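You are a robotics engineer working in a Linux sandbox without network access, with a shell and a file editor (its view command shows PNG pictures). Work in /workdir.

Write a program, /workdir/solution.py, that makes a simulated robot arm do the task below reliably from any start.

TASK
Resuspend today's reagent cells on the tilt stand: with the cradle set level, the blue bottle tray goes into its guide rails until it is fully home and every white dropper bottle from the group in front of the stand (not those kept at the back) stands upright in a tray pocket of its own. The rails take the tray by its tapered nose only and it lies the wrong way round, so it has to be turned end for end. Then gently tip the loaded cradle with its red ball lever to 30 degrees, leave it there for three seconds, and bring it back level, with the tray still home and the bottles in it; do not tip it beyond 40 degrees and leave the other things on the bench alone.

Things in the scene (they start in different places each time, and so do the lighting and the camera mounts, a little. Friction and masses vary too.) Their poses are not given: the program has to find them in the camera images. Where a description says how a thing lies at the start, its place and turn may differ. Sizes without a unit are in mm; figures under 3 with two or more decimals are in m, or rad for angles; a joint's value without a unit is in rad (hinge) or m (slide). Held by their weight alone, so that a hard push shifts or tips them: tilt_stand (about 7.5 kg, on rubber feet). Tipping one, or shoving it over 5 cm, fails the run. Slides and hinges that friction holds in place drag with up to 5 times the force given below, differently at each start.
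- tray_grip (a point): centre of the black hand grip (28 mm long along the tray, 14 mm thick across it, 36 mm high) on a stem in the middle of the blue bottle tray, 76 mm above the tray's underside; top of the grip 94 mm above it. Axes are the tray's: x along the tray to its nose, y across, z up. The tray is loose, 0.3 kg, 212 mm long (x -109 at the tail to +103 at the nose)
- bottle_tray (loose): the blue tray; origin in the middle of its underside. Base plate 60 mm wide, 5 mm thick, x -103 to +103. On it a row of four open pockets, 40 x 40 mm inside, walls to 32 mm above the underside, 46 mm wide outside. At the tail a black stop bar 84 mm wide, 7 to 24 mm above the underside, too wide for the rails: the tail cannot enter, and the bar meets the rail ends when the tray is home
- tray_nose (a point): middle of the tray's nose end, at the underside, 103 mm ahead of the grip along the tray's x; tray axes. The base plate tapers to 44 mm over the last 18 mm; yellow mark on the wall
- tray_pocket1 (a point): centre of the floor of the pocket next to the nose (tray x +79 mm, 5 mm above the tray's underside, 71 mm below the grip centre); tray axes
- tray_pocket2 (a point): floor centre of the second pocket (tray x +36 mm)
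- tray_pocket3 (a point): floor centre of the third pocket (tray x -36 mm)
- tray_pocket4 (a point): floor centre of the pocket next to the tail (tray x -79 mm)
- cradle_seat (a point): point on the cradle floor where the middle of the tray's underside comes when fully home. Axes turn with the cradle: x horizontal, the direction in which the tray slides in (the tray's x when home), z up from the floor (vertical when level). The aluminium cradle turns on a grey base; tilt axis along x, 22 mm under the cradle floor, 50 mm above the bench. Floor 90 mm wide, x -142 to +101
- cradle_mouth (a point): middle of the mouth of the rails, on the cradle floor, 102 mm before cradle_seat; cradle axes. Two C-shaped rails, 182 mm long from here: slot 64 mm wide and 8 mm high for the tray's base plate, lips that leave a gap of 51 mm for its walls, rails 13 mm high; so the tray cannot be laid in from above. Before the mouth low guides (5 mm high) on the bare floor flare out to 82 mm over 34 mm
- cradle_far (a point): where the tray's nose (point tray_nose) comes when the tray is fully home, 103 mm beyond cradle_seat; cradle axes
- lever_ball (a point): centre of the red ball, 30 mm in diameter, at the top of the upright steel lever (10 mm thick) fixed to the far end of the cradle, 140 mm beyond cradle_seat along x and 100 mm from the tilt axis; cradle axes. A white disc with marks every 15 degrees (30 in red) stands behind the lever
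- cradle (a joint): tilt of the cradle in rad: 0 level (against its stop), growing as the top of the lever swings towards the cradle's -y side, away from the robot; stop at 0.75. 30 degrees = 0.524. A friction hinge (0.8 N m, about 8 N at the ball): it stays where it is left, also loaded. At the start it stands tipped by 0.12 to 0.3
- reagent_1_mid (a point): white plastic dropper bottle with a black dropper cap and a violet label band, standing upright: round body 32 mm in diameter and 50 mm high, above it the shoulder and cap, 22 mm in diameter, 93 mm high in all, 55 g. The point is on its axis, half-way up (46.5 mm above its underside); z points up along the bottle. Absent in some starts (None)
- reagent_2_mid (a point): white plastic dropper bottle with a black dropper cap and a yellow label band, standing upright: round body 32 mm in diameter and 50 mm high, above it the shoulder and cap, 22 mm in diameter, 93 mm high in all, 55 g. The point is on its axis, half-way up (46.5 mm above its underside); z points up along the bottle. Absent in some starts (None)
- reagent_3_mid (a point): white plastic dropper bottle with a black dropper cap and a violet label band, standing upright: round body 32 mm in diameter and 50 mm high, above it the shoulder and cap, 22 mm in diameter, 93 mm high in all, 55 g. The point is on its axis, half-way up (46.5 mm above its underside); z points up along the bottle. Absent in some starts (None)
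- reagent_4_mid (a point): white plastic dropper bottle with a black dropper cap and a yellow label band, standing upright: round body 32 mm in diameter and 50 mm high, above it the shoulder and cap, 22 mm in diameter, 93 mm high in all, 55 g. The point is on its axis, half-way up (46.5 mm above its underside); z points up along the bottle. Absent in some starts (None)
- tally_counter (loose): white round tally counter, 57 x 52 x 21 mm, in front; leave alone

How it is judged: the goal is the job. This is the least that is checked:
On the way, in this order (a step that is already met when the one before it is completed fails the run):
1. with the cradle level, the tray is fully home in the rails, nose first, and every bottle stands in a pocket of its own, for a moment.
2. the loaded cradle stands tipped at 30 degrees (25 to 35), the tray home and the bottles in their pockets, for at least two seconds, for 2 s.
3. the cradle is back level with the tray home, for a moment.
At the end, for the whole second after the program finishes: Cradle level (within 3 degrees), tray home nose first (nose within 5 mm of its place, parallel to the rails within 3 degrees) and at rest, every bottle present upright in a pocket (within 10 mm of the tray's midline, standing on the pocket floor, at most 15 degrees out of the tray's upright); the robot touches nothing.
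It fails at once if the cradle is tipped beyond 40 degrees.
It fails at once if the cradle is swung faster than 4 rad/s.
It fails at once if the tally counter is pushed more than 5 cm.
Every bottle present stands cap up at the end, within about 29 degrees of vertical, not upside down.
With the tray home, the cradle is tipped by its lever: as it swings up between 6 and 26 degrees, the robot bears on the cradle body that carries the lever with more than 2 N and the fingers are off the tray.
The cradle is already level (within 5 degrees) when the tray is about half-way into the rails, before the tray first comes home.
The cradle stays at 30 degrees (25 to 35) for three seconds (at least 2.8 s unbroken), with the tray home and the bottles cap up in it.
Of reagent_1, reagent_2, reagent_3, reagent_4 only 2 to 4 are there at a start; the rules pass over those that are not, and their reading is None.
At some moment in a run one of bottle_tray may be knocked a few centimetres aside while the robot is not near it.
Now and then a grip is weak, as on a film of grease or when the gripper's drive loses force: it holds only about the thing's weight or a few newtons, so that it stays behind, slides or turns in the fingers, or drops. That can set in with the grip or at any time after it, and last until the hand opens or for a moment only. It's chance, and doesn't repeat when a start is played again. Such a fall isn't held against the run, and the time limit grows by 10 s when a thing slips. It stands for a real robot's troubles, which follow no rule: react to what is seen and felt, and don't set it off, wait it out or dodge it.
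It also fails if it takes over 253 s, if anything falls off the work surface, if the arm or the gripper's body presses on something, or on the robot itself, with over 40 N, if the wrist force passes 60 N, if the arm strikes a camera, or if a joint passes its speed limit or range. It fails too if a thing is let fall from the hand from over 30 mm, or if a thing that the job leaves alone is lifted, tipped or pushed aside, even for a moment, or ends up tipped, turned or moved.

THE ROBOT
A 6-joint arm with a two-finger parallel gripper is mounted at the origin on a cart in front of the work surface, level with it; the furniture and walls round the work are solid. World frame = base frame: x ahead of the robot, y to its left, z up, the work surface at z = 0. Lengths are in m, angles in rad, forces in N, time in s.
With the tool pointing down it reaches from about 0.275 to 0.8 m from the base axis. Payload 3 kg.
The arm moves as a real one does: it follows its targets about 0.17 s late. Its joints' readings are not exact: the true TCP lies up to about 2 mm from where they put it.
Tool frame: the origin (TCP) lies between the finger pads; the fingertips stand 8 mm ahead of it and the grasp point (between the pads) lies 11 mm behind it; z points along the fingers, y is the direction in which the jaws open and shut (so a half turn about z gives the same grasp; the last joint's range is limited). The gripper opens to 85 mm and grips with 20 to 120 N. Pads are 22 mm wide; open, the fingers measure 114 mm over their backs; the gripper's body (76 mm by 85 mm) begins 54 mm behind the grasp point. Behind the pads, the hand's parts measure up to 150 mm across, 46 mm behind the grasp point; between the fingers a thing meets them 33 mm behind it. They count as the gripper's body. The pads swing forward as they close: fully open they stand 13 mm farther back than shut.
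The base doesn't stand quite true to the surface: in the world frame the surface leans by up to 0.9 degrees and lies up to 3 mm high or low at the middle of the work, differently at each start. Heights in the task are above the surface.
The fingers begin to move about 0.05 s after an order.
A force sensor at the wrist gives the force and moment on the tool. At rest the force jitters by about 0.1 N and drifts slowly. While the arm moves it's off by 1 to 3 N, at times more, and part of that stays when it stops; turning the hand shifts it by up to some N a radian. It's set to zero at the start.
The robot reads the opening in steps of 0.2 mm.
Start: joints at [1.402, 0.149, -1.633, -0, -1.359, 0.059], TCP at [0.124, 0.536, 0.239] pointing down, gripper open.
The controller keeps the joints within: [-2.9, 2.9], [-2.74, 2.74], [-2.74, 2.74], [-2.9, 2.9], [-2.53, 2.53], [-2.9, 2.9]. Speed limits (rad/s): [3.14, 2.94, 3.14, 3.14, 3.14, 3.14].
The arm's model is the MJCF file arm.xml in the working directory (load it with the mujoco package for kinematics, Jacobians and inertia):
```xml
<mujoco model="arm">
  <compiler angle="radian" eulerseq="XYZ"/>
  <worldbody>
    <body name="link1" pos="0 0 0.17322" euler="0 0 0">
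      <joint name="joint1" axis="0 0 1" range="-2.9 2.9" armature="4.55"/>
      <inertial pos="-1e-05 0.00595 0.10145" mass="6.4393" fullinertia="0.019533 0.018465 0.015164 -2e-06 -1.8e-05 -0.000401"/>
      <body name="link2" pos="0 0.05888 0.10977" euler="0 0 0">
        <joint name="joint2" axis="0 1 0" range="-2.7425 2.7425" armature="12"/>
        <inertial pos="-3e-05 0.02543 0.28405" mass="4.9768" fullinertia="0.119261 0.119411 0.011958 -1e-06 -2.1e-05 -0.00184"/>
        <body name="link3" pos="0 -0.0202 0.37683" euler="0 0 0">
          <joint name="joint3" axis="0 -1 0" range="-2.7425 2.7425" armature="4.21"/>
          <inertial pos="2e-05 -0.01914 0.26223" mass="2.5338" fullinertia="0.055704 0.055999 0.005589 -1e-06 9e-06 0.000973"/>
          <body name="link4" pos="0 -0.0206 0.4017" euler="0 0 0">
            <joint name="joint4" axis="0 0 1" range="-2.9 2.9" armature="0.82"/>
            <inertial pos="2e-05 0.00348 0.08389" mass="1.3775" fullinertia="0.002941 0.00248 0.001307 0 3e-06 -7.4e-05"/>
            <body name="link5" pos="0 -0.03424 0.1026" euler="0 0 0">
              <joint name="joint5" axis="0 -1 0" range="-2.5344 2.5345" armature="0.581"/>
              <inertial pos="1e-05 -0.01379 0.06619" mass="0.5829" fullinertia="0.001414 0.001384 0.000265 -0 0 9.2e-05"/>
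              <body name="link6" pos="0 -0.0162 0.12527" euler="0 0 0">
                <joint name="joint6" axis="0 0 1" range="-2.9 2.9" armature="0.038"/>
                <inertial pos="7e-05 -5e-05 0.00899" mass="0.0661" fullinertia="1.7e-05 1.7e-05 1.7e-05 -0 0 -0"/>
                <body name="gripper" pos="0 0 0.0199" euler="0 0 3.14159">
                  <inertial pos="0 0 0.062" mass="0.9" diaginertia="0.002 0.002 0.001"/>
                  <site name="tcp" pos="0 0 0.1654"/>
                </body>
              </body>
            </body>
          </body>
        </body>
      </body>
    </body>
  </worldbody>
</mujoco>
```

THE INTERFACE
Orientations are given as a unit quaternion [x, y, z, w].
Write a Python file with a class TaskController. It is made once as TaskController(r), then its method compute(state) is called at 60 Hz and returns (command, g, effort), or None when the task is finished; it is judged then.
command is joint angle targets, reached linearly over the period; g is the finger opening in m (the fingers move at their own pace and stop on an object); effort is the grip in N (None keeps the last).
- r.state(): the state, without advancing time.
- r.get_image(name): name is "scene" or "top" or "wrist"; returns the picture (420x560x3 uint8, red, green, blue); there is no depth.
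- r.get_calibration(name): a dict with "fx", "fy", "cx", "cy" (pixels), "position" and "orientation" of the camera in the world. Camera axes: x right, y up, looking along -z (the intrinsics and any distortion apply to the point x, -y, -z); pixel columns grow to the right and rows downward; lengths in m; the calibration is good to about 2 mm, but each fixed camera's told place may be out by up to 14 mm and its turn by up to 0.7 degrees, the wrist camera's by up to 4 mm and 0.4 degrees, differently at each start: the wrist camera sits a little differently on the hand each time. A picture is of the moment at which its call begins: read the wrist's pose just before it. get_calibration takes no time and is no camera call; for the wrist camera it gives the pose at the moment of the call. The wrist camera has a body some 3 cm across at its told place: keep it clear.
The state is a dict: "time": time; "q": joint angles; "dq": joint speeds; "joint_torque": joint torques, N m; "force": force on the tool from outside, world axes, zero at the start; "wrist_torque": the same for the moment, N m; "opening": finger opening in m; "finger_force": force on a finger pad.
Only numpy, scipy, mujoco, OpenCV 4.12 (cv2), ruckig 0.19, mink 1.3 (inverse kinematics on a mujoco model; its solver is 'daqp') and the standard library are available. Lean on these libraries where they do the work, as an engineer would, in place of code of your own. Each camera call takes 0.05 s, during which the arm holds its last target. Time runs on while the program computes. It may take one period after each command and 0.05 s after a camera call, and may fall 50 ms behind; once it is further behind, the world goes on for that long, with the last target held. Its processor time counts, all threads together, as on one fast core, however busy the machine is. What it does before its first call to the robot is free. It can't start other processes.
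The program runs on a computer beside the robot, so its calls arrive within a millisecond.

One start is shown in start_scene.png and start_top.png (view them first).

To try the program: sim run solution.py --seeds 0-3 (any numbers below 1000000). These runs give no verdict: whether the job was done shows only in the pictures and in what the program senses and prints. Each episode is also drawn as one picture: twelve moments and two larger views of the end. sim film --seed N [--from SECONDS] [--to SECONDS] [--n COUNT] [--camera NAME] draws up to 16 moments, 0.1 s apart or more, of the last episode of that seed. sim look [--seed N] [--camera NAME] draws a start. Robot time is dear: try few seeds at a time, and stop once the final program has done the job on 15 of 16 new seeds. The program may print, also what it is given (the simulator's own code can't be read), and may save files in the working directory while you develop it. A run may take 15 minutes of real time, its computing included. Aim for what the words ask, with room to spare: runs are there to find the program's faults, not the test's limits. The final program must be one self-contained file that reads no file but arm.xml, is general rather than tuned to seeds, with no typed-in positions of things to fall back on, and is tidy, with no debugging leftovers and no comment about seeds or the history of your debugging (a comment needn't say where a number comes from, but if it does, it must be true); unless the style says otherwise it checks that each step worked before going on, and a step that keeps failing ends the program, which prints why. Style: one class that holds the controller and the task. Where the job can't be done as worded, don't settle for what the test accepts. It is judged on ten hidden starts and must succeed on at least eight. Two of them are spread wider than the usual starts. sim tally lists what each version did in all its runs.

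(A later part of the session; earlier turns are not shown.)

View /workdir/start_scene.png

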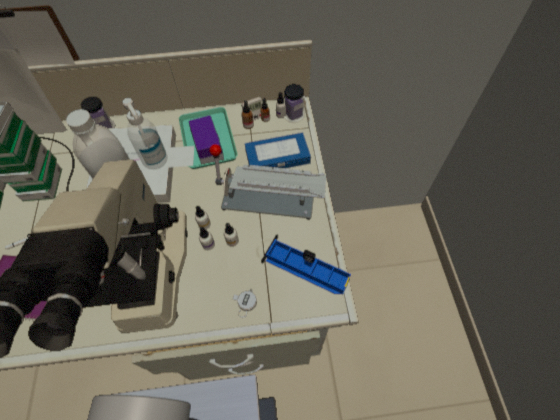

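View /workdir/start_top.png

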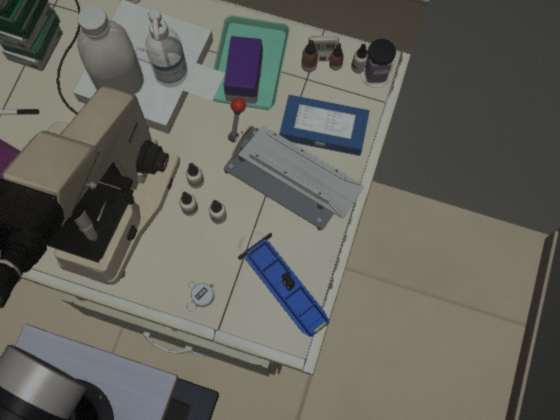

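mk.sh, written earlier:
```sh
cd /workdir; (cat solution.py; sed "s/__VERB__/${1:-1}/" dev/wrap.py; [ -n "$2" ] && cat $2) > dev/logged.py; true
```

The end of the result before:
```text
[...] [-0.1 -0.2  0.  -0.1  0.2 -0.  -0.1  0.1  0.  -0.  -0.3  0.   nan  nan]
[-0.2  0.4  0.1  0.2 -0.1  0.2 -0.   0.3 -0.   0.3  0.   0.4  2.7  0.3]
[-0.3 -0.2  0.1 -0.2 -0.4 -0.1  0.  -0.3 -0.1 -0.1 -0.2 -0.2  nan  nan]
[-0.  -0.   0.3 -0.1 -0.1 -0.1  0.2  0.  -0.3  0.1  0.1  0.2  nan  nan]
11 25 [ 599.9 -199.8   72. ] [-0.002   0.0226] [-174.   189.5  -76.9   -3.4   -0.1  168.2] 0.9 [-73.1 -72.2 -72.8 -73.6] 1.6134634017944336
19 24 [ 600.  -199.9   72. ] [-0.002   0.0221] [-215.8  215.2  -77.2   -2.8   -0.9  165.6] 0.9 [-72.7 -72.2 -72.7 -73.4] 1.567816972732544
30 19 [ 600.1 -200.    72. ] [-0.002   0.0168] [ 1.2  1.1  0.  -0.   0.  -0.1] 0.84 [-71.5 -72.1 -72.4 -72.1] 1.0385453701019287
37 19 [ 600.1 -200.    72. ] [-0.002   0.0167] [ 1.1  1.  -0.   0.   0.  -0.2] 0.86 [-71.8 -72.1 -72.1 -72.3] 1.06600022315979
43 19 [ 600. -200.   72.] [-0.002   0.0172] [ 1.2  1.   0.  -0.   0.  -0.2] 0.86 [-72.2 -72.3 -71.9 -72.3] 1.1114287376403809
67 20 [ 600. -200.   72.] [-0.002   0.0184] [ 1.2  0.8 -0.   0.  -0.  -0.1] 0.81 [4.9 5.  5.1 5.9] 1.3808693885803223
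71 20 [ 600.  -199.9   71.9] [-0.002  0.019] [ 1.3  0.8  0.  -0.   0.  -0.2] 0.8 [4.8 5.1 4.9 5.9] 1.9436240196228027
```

```bash
cd /workdir; sed -i 's/abs(self.cradle\[2, 1\]) < 0.025/abs(self.cradle[2, 1]) < 0.032/' solution.py; sh dev/mk.sh; time sim run dev/logged.py --seeds 0,2
```

```text
seed 0: ran (125.12 s, 1.65 s of it while the program computed)
  peaks (forces smoothed over 0.04 s; joint_speed as a share of its limit): {'wrist_N': 20.76, 'joint_speed': 0.54}
  printed:
    /workdir/dev/runs/114235
    16.2 #7 stand [ 594.8 -215.    75.7   14.     9.7   72.2] tilt 0.278 mount [-2.2 -1.5 -1.6 -0.   0.2 -0. ] ball [ 0.6721 -0.0907  0.148 ] [ 0.6568 -0.0883  0.1519]
    21.8 #7 swing [-0.2676  0.25  ] False drag 9.9
    23.2 #7 swing [-0.18    0.04   17.9241] True drag 9.9
    23.2 #7 release at [141.5  -0.4  69.2] F [13.8 -2.4 -4.7] 5.4
    24.4 #7 survey start
    30.2 #11 SURVEY cpu 0.4 screws 25 cradle [ 589.3 -213.3   76.6] [0.0082 0.0091] tray [-164.   179.3  -74.8    0.     2.4 -176. ] shares [1.0, 1.0, 0.5]
    30.2 #11    bottles [ 80.1 195.8 -73.3   1. ] [ 33.9 152.3 -72.9   1. ]
    32.8 #13 fit tray [-0.4  0.8 -0.4  1.8 -0.8  0.1] 0.9
    32.8 #13 fit tray [ 0.1 -0.  -0.4  0.  -0.  -0. ] 0.88
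    34.0 #14 fit tray [-0.8  0.2  0.  -0.  -0.   0. ] 0.84
    35.8 #14 grip 0.013386 60.7 gave [ 0.  0. -0.] F [-0.5 -0.2  3.7] q [ 2.37 -0.18  1.97  0.    1.   -2.12]
    35.8 #15 mark [279.0704  39.9927]
    37.0 #16 mark [279.0704  39.9927]
    39.5 #17 mark [279.0704  39.9927]
    40.6 #18 mark [279.4795  40.0723]
    49.0 #18 release at [ 2.4  0.  65.1] F [-2.4 -9.2 -1.6] 59.5
    50.1 #18 survey start
    57.1 #22 SURVEY cpu 0.3 screws 20 cradle [ 589.6 -213.3   76.7] [0.0082 0.0026] tray [-21.7  -0.2   0.    0.   -0.   -0.1] shares [1.0, 1.0, 0.49]
    57.1 #22    bottles [ 33.7 152.6 -72.2   1. ] [ 79.8 196.1 -72.1   1. ]
    60.1 #23 fit tray [-0.2 -0.6  0.  -0.   0.   0.2] 0.83
    61.8 #23 grip 0.013192 62.4 gave [0. 0. 0.] F [-0.1 -0.4 -0.5] q [ 2.7  -0.43  1.5   0.01  1.22  1.43]
    64.0 #23 release at [ 2.1 -1.3 64.5] F [-2.  -9.5  4.6] 64.4
    65.2 #23 survey start
    72.4 #27 SURVEY cpu 0.6 screws 20 cradle [ 589.5 -213.3   76.9] [0.0082 0.0027] tray [ 1.3  0.   0.   0.   0.  -0.1] shares [1.0, 0.99, 0.48]
    72.4 #27    bottles [ 79.8 196.  -72.2   1. ] [ 33.7 152.6 -72.4   1. ]
    74.8 #28 fit cap [ 0.1 -0.3  0.  -0.   0.   0. ] 1.0
    76.4 #28 grip 0.021534 22.4 gave [ 0.  0. -0.] F [0.1 0.3 3.7] q [ 2.78 -0.14  2.01  0.01  0.99 -1.64]
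    76.4 #29 inhand 47
    77.6 #30 inhand 47
    78.5 #31 inhand 47
    82.5 #31 felt, short of goal [-0.2 -0.3  6.2]
    82.5 #31 release at [-35.    0.2  69.2] F [-0.8 -0.3  5.7] 22.6
    83.8 #32 fit cap [-0.4  0.4 -0.  -0.   0.   0. ] 1.0
    86.2 #33 fit cap [-0.3 -0.1  0.  -0.   0.   0. ] 1.0
    87.8 #33 grip 0.021534 23.3 gave [ 0.  -0.  -0.1] F [ 0.3 -0.2  4. ] q [ 2.82 -0.03  2.14  0.12  0.98 -1.66]
    87.8 #34 inhand 45
    89.0 #35 inhand 45
    90.3 #36 inhand 45
    94.9 #36 release at [-76.9   0.1  64. ] F [-0.1  0.3  1.9] 13.9
    96.3 #37 fit cap [ 0.1  0.3  0.  -0.   0.   0. ] 1.0
    96.3 #37 survey start
    101.8 #41 SURVEY cpu 0.4 screws 21 cradle [ 589.5 -213.3   76.9] [0.0083 0.0028] tray [ 1.3 -0.   0.   0.   0.  -0.1] shares [0.97, 0.97, 0.46, 0.24]
    101.8 #41    bottles [-35.6   1.    5.3   1. ] [-78.    0.7   4.8   1. ]
    107.7 #41 swing [0.5436 0.25  ] False drag 10.9
    108.0 #42 tilt seen 28.5
    111.1 #43 tilt seen 28.6
    113.7 #43 swing [-0.4887  0.25  ] False drag 10.1
    116.9 #43 swing [-0.18    0.04   18.0742] True drag 10.1
    116.9 #43 release at [141.1   0.5  69.2] F [16.8 -1.8 -5.9] 6.5
    118.0 #43 survey start
    123.8 #47 SURVEY cpu 0.3 screws 20 cradle [ 589.6 -213.3   77. ] [0.0083 0.0018] tray [ 1.3 -0.4  0.  -0.   0.  -0.2] shares [1.0, 0.98, 0.44, 0.23, 0.2]
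    123.8 #47    bottles [-78.1  -5.8   4.6   1. ] [-35.6  -5.6   5.1   1. ]
    Done: 2 bottles loaded, tipped and level again.
seed 2: ran (136.73 s, 3.5 s of it while the program computed)
  peaks (forces smoothed over 0.04 s; joint_speed as a share of its limit): {'wrist_N': 21.84, 'joint_speed': 0.52}
  printed:
    /workdir/dev/runs/93387
    16.4 #7 stand [ 599.5 -223.2   73.1    7.7    4.5   66.6] tilt 0.147 mount [-1.  -2.4 -3.3 -0.1 -0.1 -0.4] ball [ 0.6864 -0.0944  0.148 ] [ 0.6652 -0.0998  0.1514]
    21.4 #7 swing [-0.1365  0.25  ] False drag 9.1
    22.8 #7 swing [-0.18    0.04   17.0914] True drag 9.1
    22.8 #7 release at [141.3  -0.6  68.5] F [15.1 -3.9 -8.1] 6.2
    23.9 #7 survey start
    30.2 #11 SURVEY cpu 0.9 screws 25 cradle [ 596.7 -221.9   73.4] [0.0081 0.0066] tray [-169.   149.3  -78.2   -1.7    1.   169. ] shares [1.0, 1.0, 1.0, 1.0, 0.63, 0.61, 0.48, 0.47, 0.42, 0.36]
    30.2 #11    bottles [ 24.3 182.8 -72.8   1. ] [-103.3  216.7  -73.     1. ] [ -6.8 105.6 -72.7   1. ] [ 84.7 108.5 -72.6   1. ] [140.5  -0.2 -83.1   1. ]
    32.8 #13 fit tray [-0.1  0.5  2.9 -0.4 -1.5  0. ] 0.92
    32.8 #13 fit tray [ 0.  -0.  -0.1 -0.  -0.   0. ] 0.91
    34.1 #14 fit tray [-1.   0.2  0.  -0.  -0.   0.1] 0.81
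    35.8 #14 grip 0.013386 61.8 gave [ 0.  0. -0.] F [ 0.1 -0.3  3.4] q [ 2.39 -0.23  1.92  0.01  1.   -1.72]
    35.8 #15 mark [279.5  43. ]
    37.0 #16 mark [279.4296  43.0074]
    39.5 #17 mark [279.5268  43.4368]
    40.5 #18 mark [279.3783  43.5   ]
    48.8 #18 release at [ 2.  -0.3 66.2] F [ -1.9 -10.4  -6. ] 59.9
    50.0 #18 survey start
    57.9 #22 SURVEY cpu 0.9 screws 19 cradle [ 597.  -222.    73.5] [0.0081 0.0006] tray [ 0.5 -0.3  0.  -0.  -0.  -0.1] shares [1.0, 1.0, 0.99, 0.99, 0.51, 0.45, 0.41]
    57.9 #22    bottles [ -6.9 106.  -72.2   1. ] [ 84.6 108.9 -72.2   1. ] [ 24.1 183.1 -71.9   1. ] [-103.5  216.9  -71.9    1. ]
    60.4 #23 fit cap [ 0.1 -0.5  0.  -0.   0.   0. ] 1.0
    62.0 #23 grip 0.021534 23.2 gave [ 0.  -0.  -0.1] F [-0.4  0.2  4.9] q [ 2.78 -0.1   2.06  0.01  0.98 -1.53]
    62.0 #24 inhand 48
    63.2 #25 inhand 48
    64.2 #26 inhand 48
    68.1 #26 felt, short of goal [-0.1 -0.1  6.7]
    68.1 #26 release at [79.4 -0.5 69.6] F [-1.1 -0.   5.7] 23.2
    69.4 #27 fit cap [-0.1  0.3  0.  -0.  -0.  -0. ] 0.95
    72.0 #28 fit cap [ 0.6 -0.2 -0.  -0.   0.   0. ] 1.0
    74.2 #28 grip 0.021534 23.0 gave [-0. -0. -0.] F [-0.2 -0.3  2. ] q [ 2.49 -0.02  2.15  0.01  0.97 -1.82]
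    74.2 #29 inhand 48
    75.4 #30 inhand 48
    76.7 #31 inhand 48
    80.6 #31 felt, short of goal [-0.2 -0.2  6.8]
    80.6 #31 release at [36.3 -0.3 69.8] F [-0.3  0.8  6.5] 23.4
    82.0 #32 fit cap [ 0.4  0.3  0.  -0.  -0.  -0. ] 1.0
    84.2 #33 fit cap [ 0.5 -0.6  0.  -0.   0.   0. ] 1.0
    85.8 #33 grip 0.021534 22.1 gave [-0.  0.  0.] F [-0.   0.2  1.9] q [ 2.72 -0.28  1.86  0.01  1.01 -0.54]
    85.8 #34 inhand 48
    87.0 #35 inhand 48
    88.2 #36 inhand 48
    92.1 #36 felt, short of goal [-0.1 -0.1  6.2]
    92.1 #36 release at [-35.6  -0.2  69.2] F [-1.7 -0.3  5.7] 22.6
    93.6 #37 fit cap [-0.3  0.4  0.  -0.  -0.  -0. ] 0.95
    95.7 #38 fit cap [-0.1 -0.5  0.  -0.   0.   0. ] 1.0
    97.3 #38 grip 0.021534 22.4 gave [ 0.  0. -0.] F [-0.  -0.1  3.4] q [ 2.84 -0.29  1.85  0.11  0.99 -1.53]
    97.3 #39 inhand 45
    98.5 #40 inhand 45
    99.7 #41 inhand 45
    103.6 #41 felt, short of goal [0.  0.1 5.9]
    103.6 #41 release at [-77.8  -0.2  68.8] F [-0.6  0.4  6.2] 22.7
    105.0 #42 fit cap [-0.5  0.2  0.  -0.  -0.  -0. ] 0.92
    105.0 #42 survey start
    111.1 #46 SURVEY cpu 0.9 screws 20 cradle [ 596.9 -222.1   73.6] [ 0.0082 -0.001 ] tray [ 0.6 -0.4  0.  -0.  -0.  -0. ] shares [0.99, 0.97, 0.95, 0.95, 0.94, 0.52, 0.41, 0.39, 0.39, 0.33, 0.33, 0.32, 0.25, 0.24]
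    111.1 #46    bottles [-79.2  -0.    4.7   1. ] [-36.1   0.5   5.2   1. ] [36.7  0.1  5.2  1. ] [79.3  0.   5.2  1. ]
    117.1 #46 swing [0.5436 0.25  ] False drag 10.1
    117.3 #47 tilt seen 27.9
    118.0 #47 swing [0.0365 0.25  ] False drag 10.1
    118.2 #48 tilt seen 30.0
    121.4 #49 tilt seen 30.0
    124.0 #49 swing [-0.5136  0.25  ] False drag 10.9
    127.9 #49 swing [-0.18    0.04   18.8892] True drag 10.9
    127.9 #49 release at [138.8   0.6  70.2] F [19.4 -1.9 -8.2] 7.0
    129.1 #49 survey start
    135.4 #53 SURVEY cpu 1.0 screws 19 cradle [ 597.  -222.    73.7] [ 0.0081 -0.0012] tray [ 0.5 -0.2  0.   0.  -0.  -0.1] shares [1.0, 0.99, 0.99, 0.99, 0.96, 0.95, 0.5, 0.43, 0.42, 0.39, 0.35, 0.34, 0.32, 0.3, 0.28, 0.28, 0.26, 0.26, 0.2, 0.2, 0.19, 0.06]
    135.4 #53    bottles [-79.3  -5.9   4.5   1. ] [36.6 -6.   5.1  1. ] [79.2 -6.1  4.8  1. ] [-36.2  -5.8   5.1   1. ]
    Done: 4 bottles loaded, tipped and level again.
seed 0 drawn, picture: /workdir/pics/film_12_0.png
seed 2 drawn, picture: /workdir/pics/film_12_2.png
2 run

real	8m13.787s
user	0m0.083s
sys	0m0.005s
```

View /workdir/pics/film_12_2.png

```bash
cd /workdir; cat > dev/t3.py <<'E'
from off import *
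V(114235,27);trace(114235,40.5,50,15);trace(114235,90,95,20)
V(93387,27);trace(93387,40.5,49.5,15);trace(93387,114,128.3,15)
vs=[V(93387,i) for i in range(50,54)]
B=c._find_bottles(vs)
for b in B: o=c._fit(vs,CAP_SHAPE,b,range(5));print(six(inv(c.level)@o[0]),o[1])
mos([draw(v,[(CAP_SHAPE,b) for b in B],1.5) for v in vs[:2]]+[draw(V(93387,i),[],1.5) for i in (49,18)],2)
E
python dev/t3.py; sim film --seed 0 --from 48.5 --to 56 --n 16 --camera top
```

View /workdir/dev/a.png

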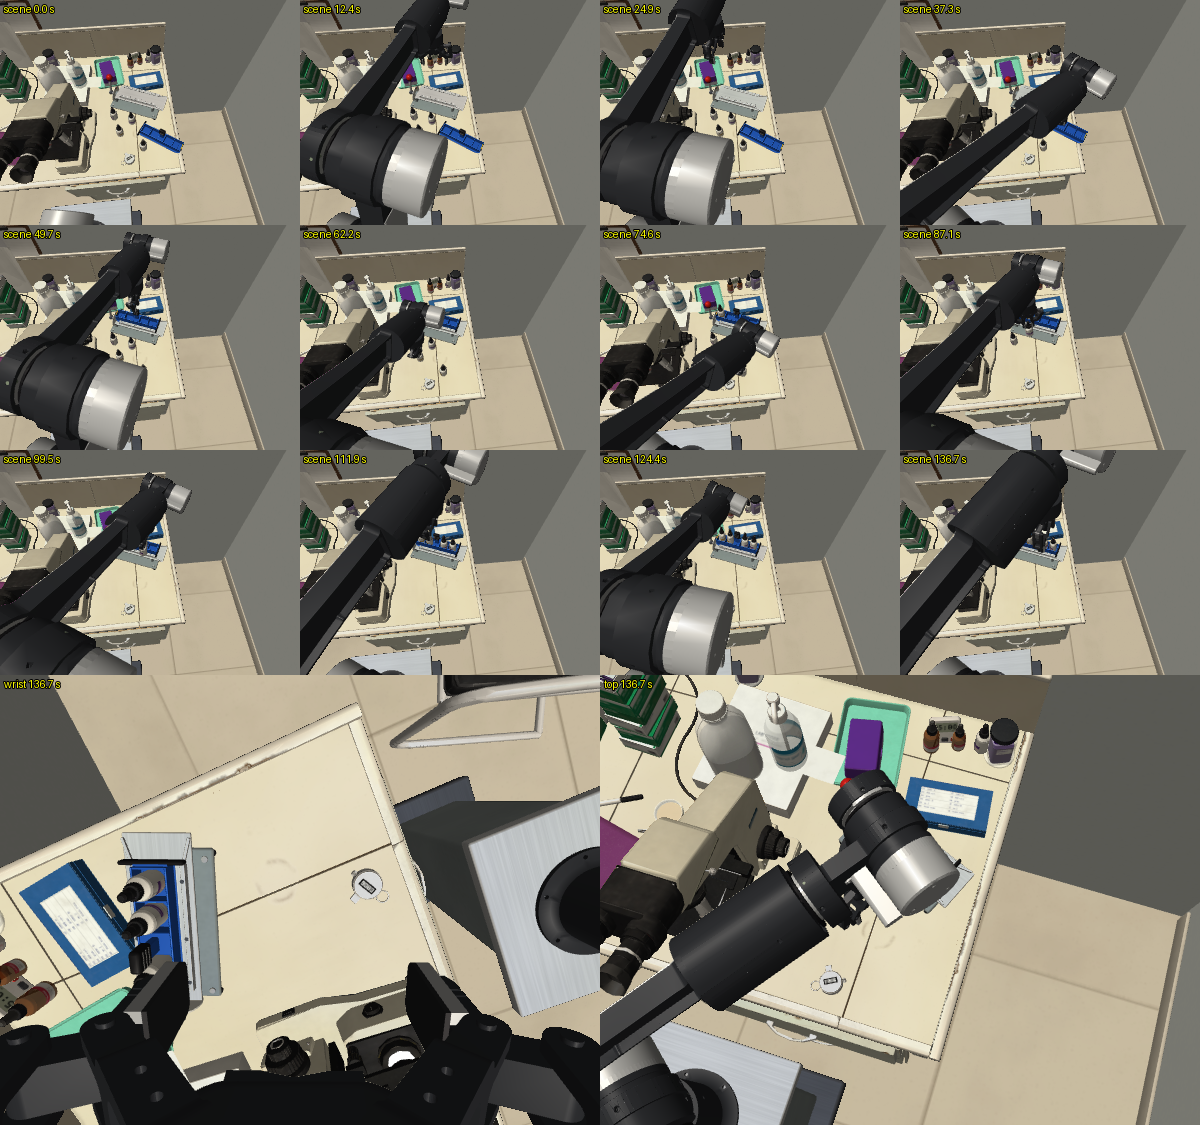

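```text

40.51 [-223.5   22.1  102.1] [-224.5    0.5   95.3] [-0.6 -1.8 -3.1] 13.4 59.7
40.81 [-228.3    1.6   97.2] [-224.8   -0.4   92.5] [ 0.3 -0.3 -3.2] 13.4 59.7
41.06 [-225.9   -1.1   91.2] [-225.    -0.5   74.1] [-0.  -0.3 -2.6] 13.4 59.7
41.31 [-225.1   -0.7   72.8] [-225.    -0.5   70.2] [ 0.2 -0.8 -3.6] 13.4 59.7
41.56 [-225.1   -0.7   70.7] [-224.5   -0.5   70.1] [ 0.4 -0.3 -3. ] 13.4 59.7
41.81 [-222.5   -0.3   68.3] [-217.6   -0.5   68.1] [-0.1 -0.2 -3.2] 13.4 59.7
42.06 [-215.     0.4   63.1] [-210.4   -0.5   66.1] [ 0.  -0.7 -3.6] 13.4 59.7
42.31 [-208.6   -0.3   64.7] [-206.9   -0.4   65.2] [-0.1 -0.5 -3. ] 13.4 59.7
42.56 [-205.9   -0.4   65. ] [-202.7   -0.4   65.2] [-0.2 -0.2 -2.9] 13.4 59.7
42.81 [-201.5   -0.4   65.1] [-198.2   -0.4   65.2] [ 0.6 -0.5 -3.1] 13.4 59.7
43.06 [-197.    -0.4   65.2] [-193.7   -0.4   65.2] [ 0.1 -0.3 -2.8] 13.4 59.7
43.31 [-192.6   -0.3   65.2] [-189.3   -0.4   65.2] [-0.2 -0.6 -2.9] 13.4 59.7
43.56 [-189.3   -0.4   65.2] [-185.8   -0.4   65.2] [ 0.2 -0.2 -3.2] 13.4 59.7
43.81 [-182.2   -0.2   65. ] [-173.3   -0.4   65.2] [-0.1 -0.6 -3.1] 13.4 59.8
44.06 [-169.8   -0.3   65.2] [-160.8   -0.4   65.2] [-0.4 -0.5 -3.3] 13.4 59.8
44.31 [-157.4   -0.3   65.1] [-148.3   -0.4   65.2] [ 0.5 -0.4 -3. ] 13.4 59.7
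44.56 [-144.8   -0.3   65.2] [-135.8   -0.3   65.2] [-0.2 -0.2 -2.9] 13.4 59.8
44.81 [-132.1   -0.4   65.2] [-123.3   -0.3   65.2] [ 0.1 -0.5 -3.3] 13.4 59.7
45.06 [-119.6   -0.3   65.2] [-110.8   -0.3   65.2] [-0.7 -0.3 -2.9] 13.4 59.7
45.31 [-107.2   -0.3   65.2] [-98.3  -0.3  65.2] [ 0.4  0.  -3.2] 13.4 59.8
45.56 [-94.6  -0.3  65.2] [-85.8  -0.3  65.2] [-0.7 -0.1 -3. ] 13.4 59.7
45.81 [-81.9  -0.4  65.2] [-73.3  -0.3  65.2] [-0.1 -0.2 -3.1] 13.4 59.7
46.06 [-69.5  -0.3  65.2] [-60.8  -0.2  65.2] [-0.2 -0.6 -2.9] 13.4 59.7
46.31 [-57.   -0.3  65.2] [-48.3  -0.2  65.2] [-0.2 -0.4 -3.6] 13.4 59.8
46.56 [-44.6  -0.2  65.2] [-35.8  -0.2  65.2] [ 0.  -0.7 -3.1] 13.4 59.7
46.81 [-32.2  -0.2  65.2] [-23.3  -0.2  65.2] [ 0.2 -0.1 -2.7] 13.4 59.7
47.06 [-19.7  -0.2  65.2] [-10.9  -0.2  65.2] [-0.1 -0.  -3.3] 13.4 59.8
47.31 [-9.4 -0.2 65.2] [-7.7 -0.2 65.2] [ 0.4 -0.4 -2.9] 13.4 59.7
47.56 [-7.3 -0.2 65.2] [-5.7 -0.2 65.2] [-0.1 -0.4 -3.4] 13.4 59.7
47.81 [-4.9 -0.2 65.2] [-3.7 -0.2 65.2] [-0.4 -0.6 -3. ] 13.4 59.7
48.06 [-2.9 -0.2 65.2] [-1.7 -0.2 65.2] [ 0.1 -0.9 -3.2] 13.4 59.7
48.31 [-0.9 -0.2 65.2] [ 0.3 -0.2 65.2] [-0.3 -0.4 -3. ] 13.4 59.7
48.56 [ 1.1 -0.2 65.2] [ 2.3 -0.2 65.2] [-0.2 -0.3 -3. ] 13.4 59.7
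48.81 [ 2.  -0.3 65.1] [ 4.3 -0.2 65.2] [-8.3 -0.7 -4.8] 13.4 59.6
49.06 [ 2.7 -0.2 65.1] [ 2.2 -0.2 65. ] [-0.5 -0.4  0. ] 19.2 0.0
49.31 [ 2.8 -0.2 65.1] [ 2.2 -0.2 65.3] [ 0.3 -0.1  0.3] 32.0 0.0
49.56 [ 2.7 -0.5 67. ] [ 2.3 -0.2 84.8] [-0.  -1.  -0.2] 32.0 0.0
49.81 [ 3.1  0.7 96.6] [  2.7  -0.1 127.2] [-0.4 -0.9 -0.2] 32.0 0.0

90.01 [-29.6  98.8 123.1] [-61.4  73.6 121. ] [-14.8  -1.1  -1.5] 21.7 13.9
90.39 [-74.4  61.8 121.7] [-76.7  60.4 121.1] [-15.2  -0.9  -1.2] 21.7 13.9
90.72 [-78.   53.9 122.2] [-76.7  33.5 121.1] [-14.4  -0.1  -1.7] 21.7 13.9
91.06 [-82.   13.4 121.7] [-76.7   0.7 121.1] [-15.1  -1.9  -1.4] 21.7 13.9
91.39 [-78.    1.4 120.3] [-76.7   0.4 112.5] [-14.8  -1.1  -0.9] 21.7 13.9
91.72 [-77.1  -0.3 108.8] [-76.8   0.4 106.1] [-15.1  -0.8  -1.5] 21.7 13.9
92.06 [-77.    0.2 106.3] [-76.8   0.4 102.5] [-14.9  -1.2  -1.3] 21.7 13.9
92.39 [-77.1   0.5  97.6] [-76.9   0.3  92.5] [-14.7  -0.7  -1. ] 21.7 13.9
92.72 [-77.3   0.5  88.2] [-76.9   0.3  87.1] [-15.1  -1.   -1.4] 21.7 13.9
93.06 [-77.4   0.2  86.1] [-77.    0.3  78.9] [-14.9  -1.1  -0.7] 21.7 13.9
93.39 [-77.5   0.8  73.4] [-77.1   0.3  73.1] [-14.8  -0.7  -1.4] 21.7 13.9
93.72 [-77.1   0.1  73.1] [-77.1   0.3  71.9] [-15.   -0.9  -1. ] 21.7 13.9
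94.06 [-77.1   0.4  70.3] [-77.1   0.3  69.2] [-15.1  -0.8  -0.7] 21.7 13.9
94.39 [-77.1   0.2  68.1] [-77.1   0.3  66.5] [-15.3  -0.6   0.9] 21.9 13.9
94.72 [-76.9   0.2  65.3] [-77.1   0.2  63.9] [-14.8  -0.8   0.5] 21.9 13.9

40.51 [-221.1    8.2  100.2] [-224.8   -0.3   95.2] [-1.4 -0.5 -3.7] 13.4 60.8
40.81 [-224.4    0.2   96.2] [-224.8   -0.3   86.8] [-0.2  0.5 -3.4] 13.4 60.8
41.06 [-225.6   -2.9   85.2] [-225.    -0.3   70.7] [-0.9 -0.4 -3.4] 13.4 60.8
41.31 [-225.3   -0.3   71.1] [-225.    -0.3   70.2] [-0.4 -0.  -3.8] 13.4 60.8
41.56 [-225.3   -0.3   70.3] [-221.5   -0.3   69.2] [-0.7 -0.4 -3.5] 13.4 60.8
41.81 [-223.9    1.5   66.7] [-214.3   -0.3   67.2] [-1.2 -0.  -3.9] 13.4 60.8
42.06 [-213.9    1.1   62.9] [-207.4   -0.3   65.3] [-0.9  0.3 -1.2] 13.4 61.1
42.31 [-207.6    0.1   64.4] [-205.1   -0.3   65.2] [-0.6  0.  -2.9] 13.4 60.9
42.56 [-204.1   -0.1   65. ] [-200.6   -0.3   65.2] [-0.6 -0.2 -3. ] 13.4 60.9
42.81 [-199.6   -0.1   65.1] [-196.1   -0.3   65.2] [-0.7  0.2 -3.7] 13.4 60.9
43.06 [-195.2   -0.1   65.1] [-191.6   -0.3   65.2] [-0.7 -0.  -3.4] 13.4 60.9
43.31 [-190.3   -0.3   65.2] [-189.    -0.3   65.2] [-0.9 -0.  -3.7] 13.4 60.9
43.56 [-187.3   -0.3   65.2] [-180.    -0.2   65.2] [-0.8 -0.1 -3.3] 13.4 60.9
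43.81 [-176.2   -0.2   65.2] [-167.5   -0.2   65.2] [-0.2 -0.5 -3.5] 13.4 60.8
44.06 [-163.7   -0.3   65.2] [-155.    -0.2   65.2] [-0.5  0.1 -3.4] 13.4 60.8
44.31 [-151.3   -0.2   65.2] [-142.5   -0.2   65.2] [-1.1  0.3 -3.4] 13.4 60.8
44.56 [-138.9   -0.2   65.2] [-130.    -0.2   65.2] [-0.7  0.4 -3.9] 13.4 60.8
44.81 [-126.1   -0.3   65.2] [-117.5   -0.2   65.2] [-0.4  0.4 -3.5] 13.4 60.8
45.06 [-113.6   -0.2   65.2] [-105.    -0.2   65.2] [-0.5 -0.3 -3.6] 13.4 60.8
45.31 [-101.1   -0.2   65.2] [-92.5  -0.2  65.2] [-0.6  0.2 -3.5] 13.4 60.8
45.56 [-88.7  -0.2  65.2] [-80.   -0.1  65.2] [-0.9 -0.3 -3.5] 13.4 60.8
45.81 [-76.2  -0.2  65.2] [-67.5  -0.1  65.2] [-0.3  0.7 -3.5] 13.4 60.8
46.06 [-63.8  -0.1  65.2] [-55.   -0.1  65.2] [-0.9 -0.  -3.6] 13.4 60.8
46.31 [-51.3  -0.1  65.2] [-42.5  -0.1  65.2] [-0.8 -0.1 -4.1] 13.4 60.8
46.56 [-38.8  -0.1  65.2] [-30.   -0.1  65.2] [-0.9  0.2 -4.5] 13.4 60.8
46.81 [-26.4  -0.1  65.2] [-17.5  -0.1  65.2] [-0.9  0.1 -3.5] 13.4 60.8
47.06 [-14.    0.2  65.1] [-8.1 -0.1 65.2] [-0.1 -0.2 -3.4] 13.4 60.8
47.31 [-8.1  0.4 65. ] [-6.7 -0.1 65.2] [-0.5 -0.1 -3.5] 13.4 60.8
47.56 [-6.1  0.4 65.1] [-4.7 -0.1 65.2] [-0.7 -0.1 -3.3] 13.4 60.8
47.81 [-4.   0.5 65. ] [-2.7 -0.1 65.2] [-0.7 -0.  -3.5] 13.4 60.8
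48.06 [-1.9  0.6 65. ] [-0.7 -0.1 65.2] [-0.6 -0.1 -3.5] 13.4 60.8
48.31 [ 0.1  0.2 65.5] [ 1.3 -0.1 65.2] [-0.4 -0.1 -3.7] 13.4 60.8
48.56 [ 1.8 -0.4 66.2] [ 3.3 -0.1 65.2] [-5.3 -1.3 -5.8] 13.4 60.4
48.81 [ 2.  -0.4 66.1] [ 1.9 -0.4 66.1] [-10.9  -2.3  -9.5] 13.4 59.9
49.06 [ 2.4 -0.7 66.6] [ 1.9 -0.4 66.1] [-0.5 -0.1 -0.2] 32.0 0.0
49.31 [ 2.4 -0.7 66.6] [ 2.  -0.4 75.3] [-0.2 -0.1 -0.1] 32.0 0.0

114.01 [141.6  -1.4  77.5] [141.6  -1.5  72.5] [ 0.2  4.  -1. ] 53.9 0.0
114.26 [141.6  -1.6  72.8] [141.6  -1.5  72.5] [ 0.4  3.7 -0.6] 53.9 0.0
114.51 [141.6  -1.6  72.7] [141.6  -1.6  72.5] [ 0.2  3.7 -0.4] 34.0 0.0
114.76 [141.5  -0.9  70. ] [141.6  -3.9  72.4] [-0.1  3.8 -0.7] 34.0 0.0
115.01 [144.5  -4.2  71.8] [141.5  -9.2  72.1] [-1.4  9.2 -1.4] 34.0 2.8
115.26 [145.9  -7.5  70.5] [141.3 -15.1  71.4] [-8.2 15.3  4.6] 34.0 5.1
115.51 [145.7 -13.5  70. ] [141.  -20.9  70.3] [-6.7 14.1  4.5] 34.0 5.0
115.76 [145.6 -19.4  69.1] [140.7 -26.6  68.9] [-6.1 14.1  4.1] 34.0 4.8
116.01 [145.6 -25.2  67.8] [140.5 -32.2  67.1] [-4.9 13.3  5.2] 34.0 4.7
116.26 [145.5 -31.   66.2] [140.4 -37.7  64.9] [-4.9 12.5  5.3] 34.0 4.6
116.51 [145.5 -36.6  64.2] [140.2 -43.1  62.4] [-4.7 11.8  5.6] 34.0 4.5
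116.76 [145.4 -42.1  61.8] [140.2 -47.9  59.7] [-3.  10.8  7.4] 34.0 4.2
117.01 [145.3 -46.7  59.5] [140.1 -50.1  58.6] [-0.6  8.6 10.2] 34.0 3.9
117.26 [145.2 -48.1  58.4] [140.1 -50.3  58.6] [ 0.6  8.3 10.1] 34.0 3.8
117.56 [145.2 -48.1  58.5] [140.1 -50.7  58.5] [0.5 8.7 8.4] 34.0 3.5
117.81 [145.2 -48.7  58.1] [140.  -52.7  57.2] [0.  9.7 7.6] 34.0 3.9
118.06 [145.  -50.8  56.8] [140.  -53.3  57. ] [2.3 8.6 9.1] 34.0 3.8
118.36 [144.9 -51.   56.6] [140.  -53.3  57. ] [2.7 8.2 8.7] 34.0 3.6
118.61 [144.9 -51.   56.6] [140.  -53.3  57. ] [2.6 8.3 8.5] 34.0 3.5
118.86 [144.9 -51.   56.6] [140.  -53.3  57. ] [2.6 8.2 8.5] 34.0 3.5
119.11 [144.9 -51.   56.6] [140.  -53.3  57. ] [2.6 8.2 8.7] 34.0 3.5
119.36 [144.9 -51.   56.6] [140.  -53.3  57. ] [2.7 8.3 8.6] 34.0 3.5
119.61 [144.9 -51.   56.6] [140.  -53.3  57. ] [2.6 8.2 8.7] 34.0 3.5
119.86 [144.9 -51.   56.6] [140.  -53.3  57. ] [2.6 8.4 8.6] 34.0 3.5
120.11 [144.9 -51.   56.6] [140.  -53.3  57. ] [2.5 8.3 8.6] 34.0 3.5
120.36 [144.9 -51.   56.6] [140.  -53.3  57. ] [2.6 8.2 8.6] 34.0 3.5
120.61 [144.9 -51.   56.6] [140.  -53.3  57. ] [2.6 8.3 8.7] 34.0 3.5
120.86 [144.9 -51.   56.6] [140.  -53.3  57. ] [2.6 8.2 8.6] 34.0 3.5
121.11 [144.9 -51.   56.6] [140.  -53.3  57. ] [2.6 8.3 8.5] 34.0 3.5
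121.36 [144.9 -51.   56.6] [140.  -53.3  57. ] [2.6 8.4 8.6] 34.0 3.5
121.66 [144.9 -51.   56.6] [140.  -52.4  57.7] [2.7 8.3 8.5] 34.0 3.5
121.91 [144.8 -49.7  53.6] [140.  -48.7  60.1] [0.3 3.5 1.7] 34.0 0.5
122.16 [143.7 -46.4  57.3] [140.  -43.5  63. ] [ 1.4 -1.5 -7.1] 34.0 3.1
122.41 [142.8 -42.7  59.4] [140.2 -38.1  65.4] [ 7.3 -5.1 -8.4] 34.0 4.8
122.66 [141.1 -38.1  62.3] [140.4 -32.5  67.5] [ 8.5 -5.7 -7.4] 34.0 4.9
122.91 [138.8 -33.4  64.8] [140.7 -26.9  69.3] [ 8.7 -6.5 -6.3] 34.0 5.0
123.16 [138.4 -27.9  66.7] [141.1 -21.1  70.8] [ 8.9 -6.3 -5.2] 34.0 4.9
123.41 [138.5 -22.1  68.2] [141.4 -15.3  71.9] [ 8.  -6.7 -5.1] 34.0 4.6
123.66 [138.6 -16.3  69.4] [141.6 -10.   72.5] [ 6.8 -6.2 -5.5] 34.0 4.4
123.91 [138.6 -11.6  70.2] [141.8  -7.8  72.6] [ 4.4 -5.4 -5.1] 34.0 4.1
124.16 [138.6 -10.2  70.3] [141.8  -7.5  72.4] [ 5.1 -5.7 -5.5] 34.0 3.9
124.41 [138.6 -10.   70.3] [141.9  -6.6  72.4] [ 4.8 -6.  -5.1] 34.0 4.1
124.66 [138.6  -9.1  70.3] [141.9  -5.7  72.3] [ 4.3 -6.2 -4.8] 34.0 4.1
124.91 [138.6  -8.3  70.4] [142.   -4.7  72.3] [ 3.7 -5.8 -4.3] 34.0 4.1
125.16 [138.6  -7.4  70.4] [142.   -3.8  72.3] [ 4.1 -5.9 -4.3] 34.0 4.1
125.41 [138.7  -6.5  70.4] [142.   -2.9  72.2] [ 4.1 -5.8 -4.1] 34.0 4.1
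125.66 [138.7  -5.6  70.5] [142.   -2.   72.2] [ 4.2 -5.6 -4.1] 34.0 4.1
125.91 [138.7  -4.7  70.5] [142.   -1.1  72.1] [ 4.  -5.7 -4.1] 34.0 4.1
126.16 [138.7  -3.8  70.5] [142.1  -0.1  72.1] [ 3.5 -5.9 -3.7] 34.0 4.1
126.41 [138.7  -3.   70.5] [142.1   0.8  72. ] [ 3.6 -6.  -4.1] 34.0 4.1
126.66 [138.8  -2.1  70.5] [142.1   1.7  71.9] [ 3.7 -5.8 -3.6] 34.0 4.1
126.91 [138.8  -1.2  70.5] [142.1   2.6  71.8] [ 3.5 -5.6 -3.2] 34.0 4.1
127.16 [138.8  -0.3  70.5] [142.1   3.6  71.8] [ 3.4 -5.7 -3. ] 34.0 4.1
127.41 [138.8   0.4  70.5] [142.2   4.5  71.6] [ 4.  -8.  -5.4] 34.0 5.0
127.66 [138.8   0.6  70.4] [142.3   5.3  71.3] [  5.2 -13.9  -7.9] 34.0 6.9
127.91 [138.7   0.6  70.3] [138.8   0.7  70.3] [  6.4 -14.7  -8.8] 34.0 7.0
128.16 [138.8   1.1  70.1] [138.8   0.7  70.3] [ 0.5  3.6 -0.5] 47.9 0.0
[-79.7  -8.    4.7  -1.7   0.5  -0. ] 1.0
[36.4 -6.5  5.3 -0.4  0.2  0. ] 1.0
[79.8 -6.4  5.  -0.3 -0.4  0. ] 0.9743589743589743
[-36.5  -6.1   5.3  -0.2   0.3  -0. ] 0.9722222222222222
picture: /workdir/pics/part_2_0.png
```

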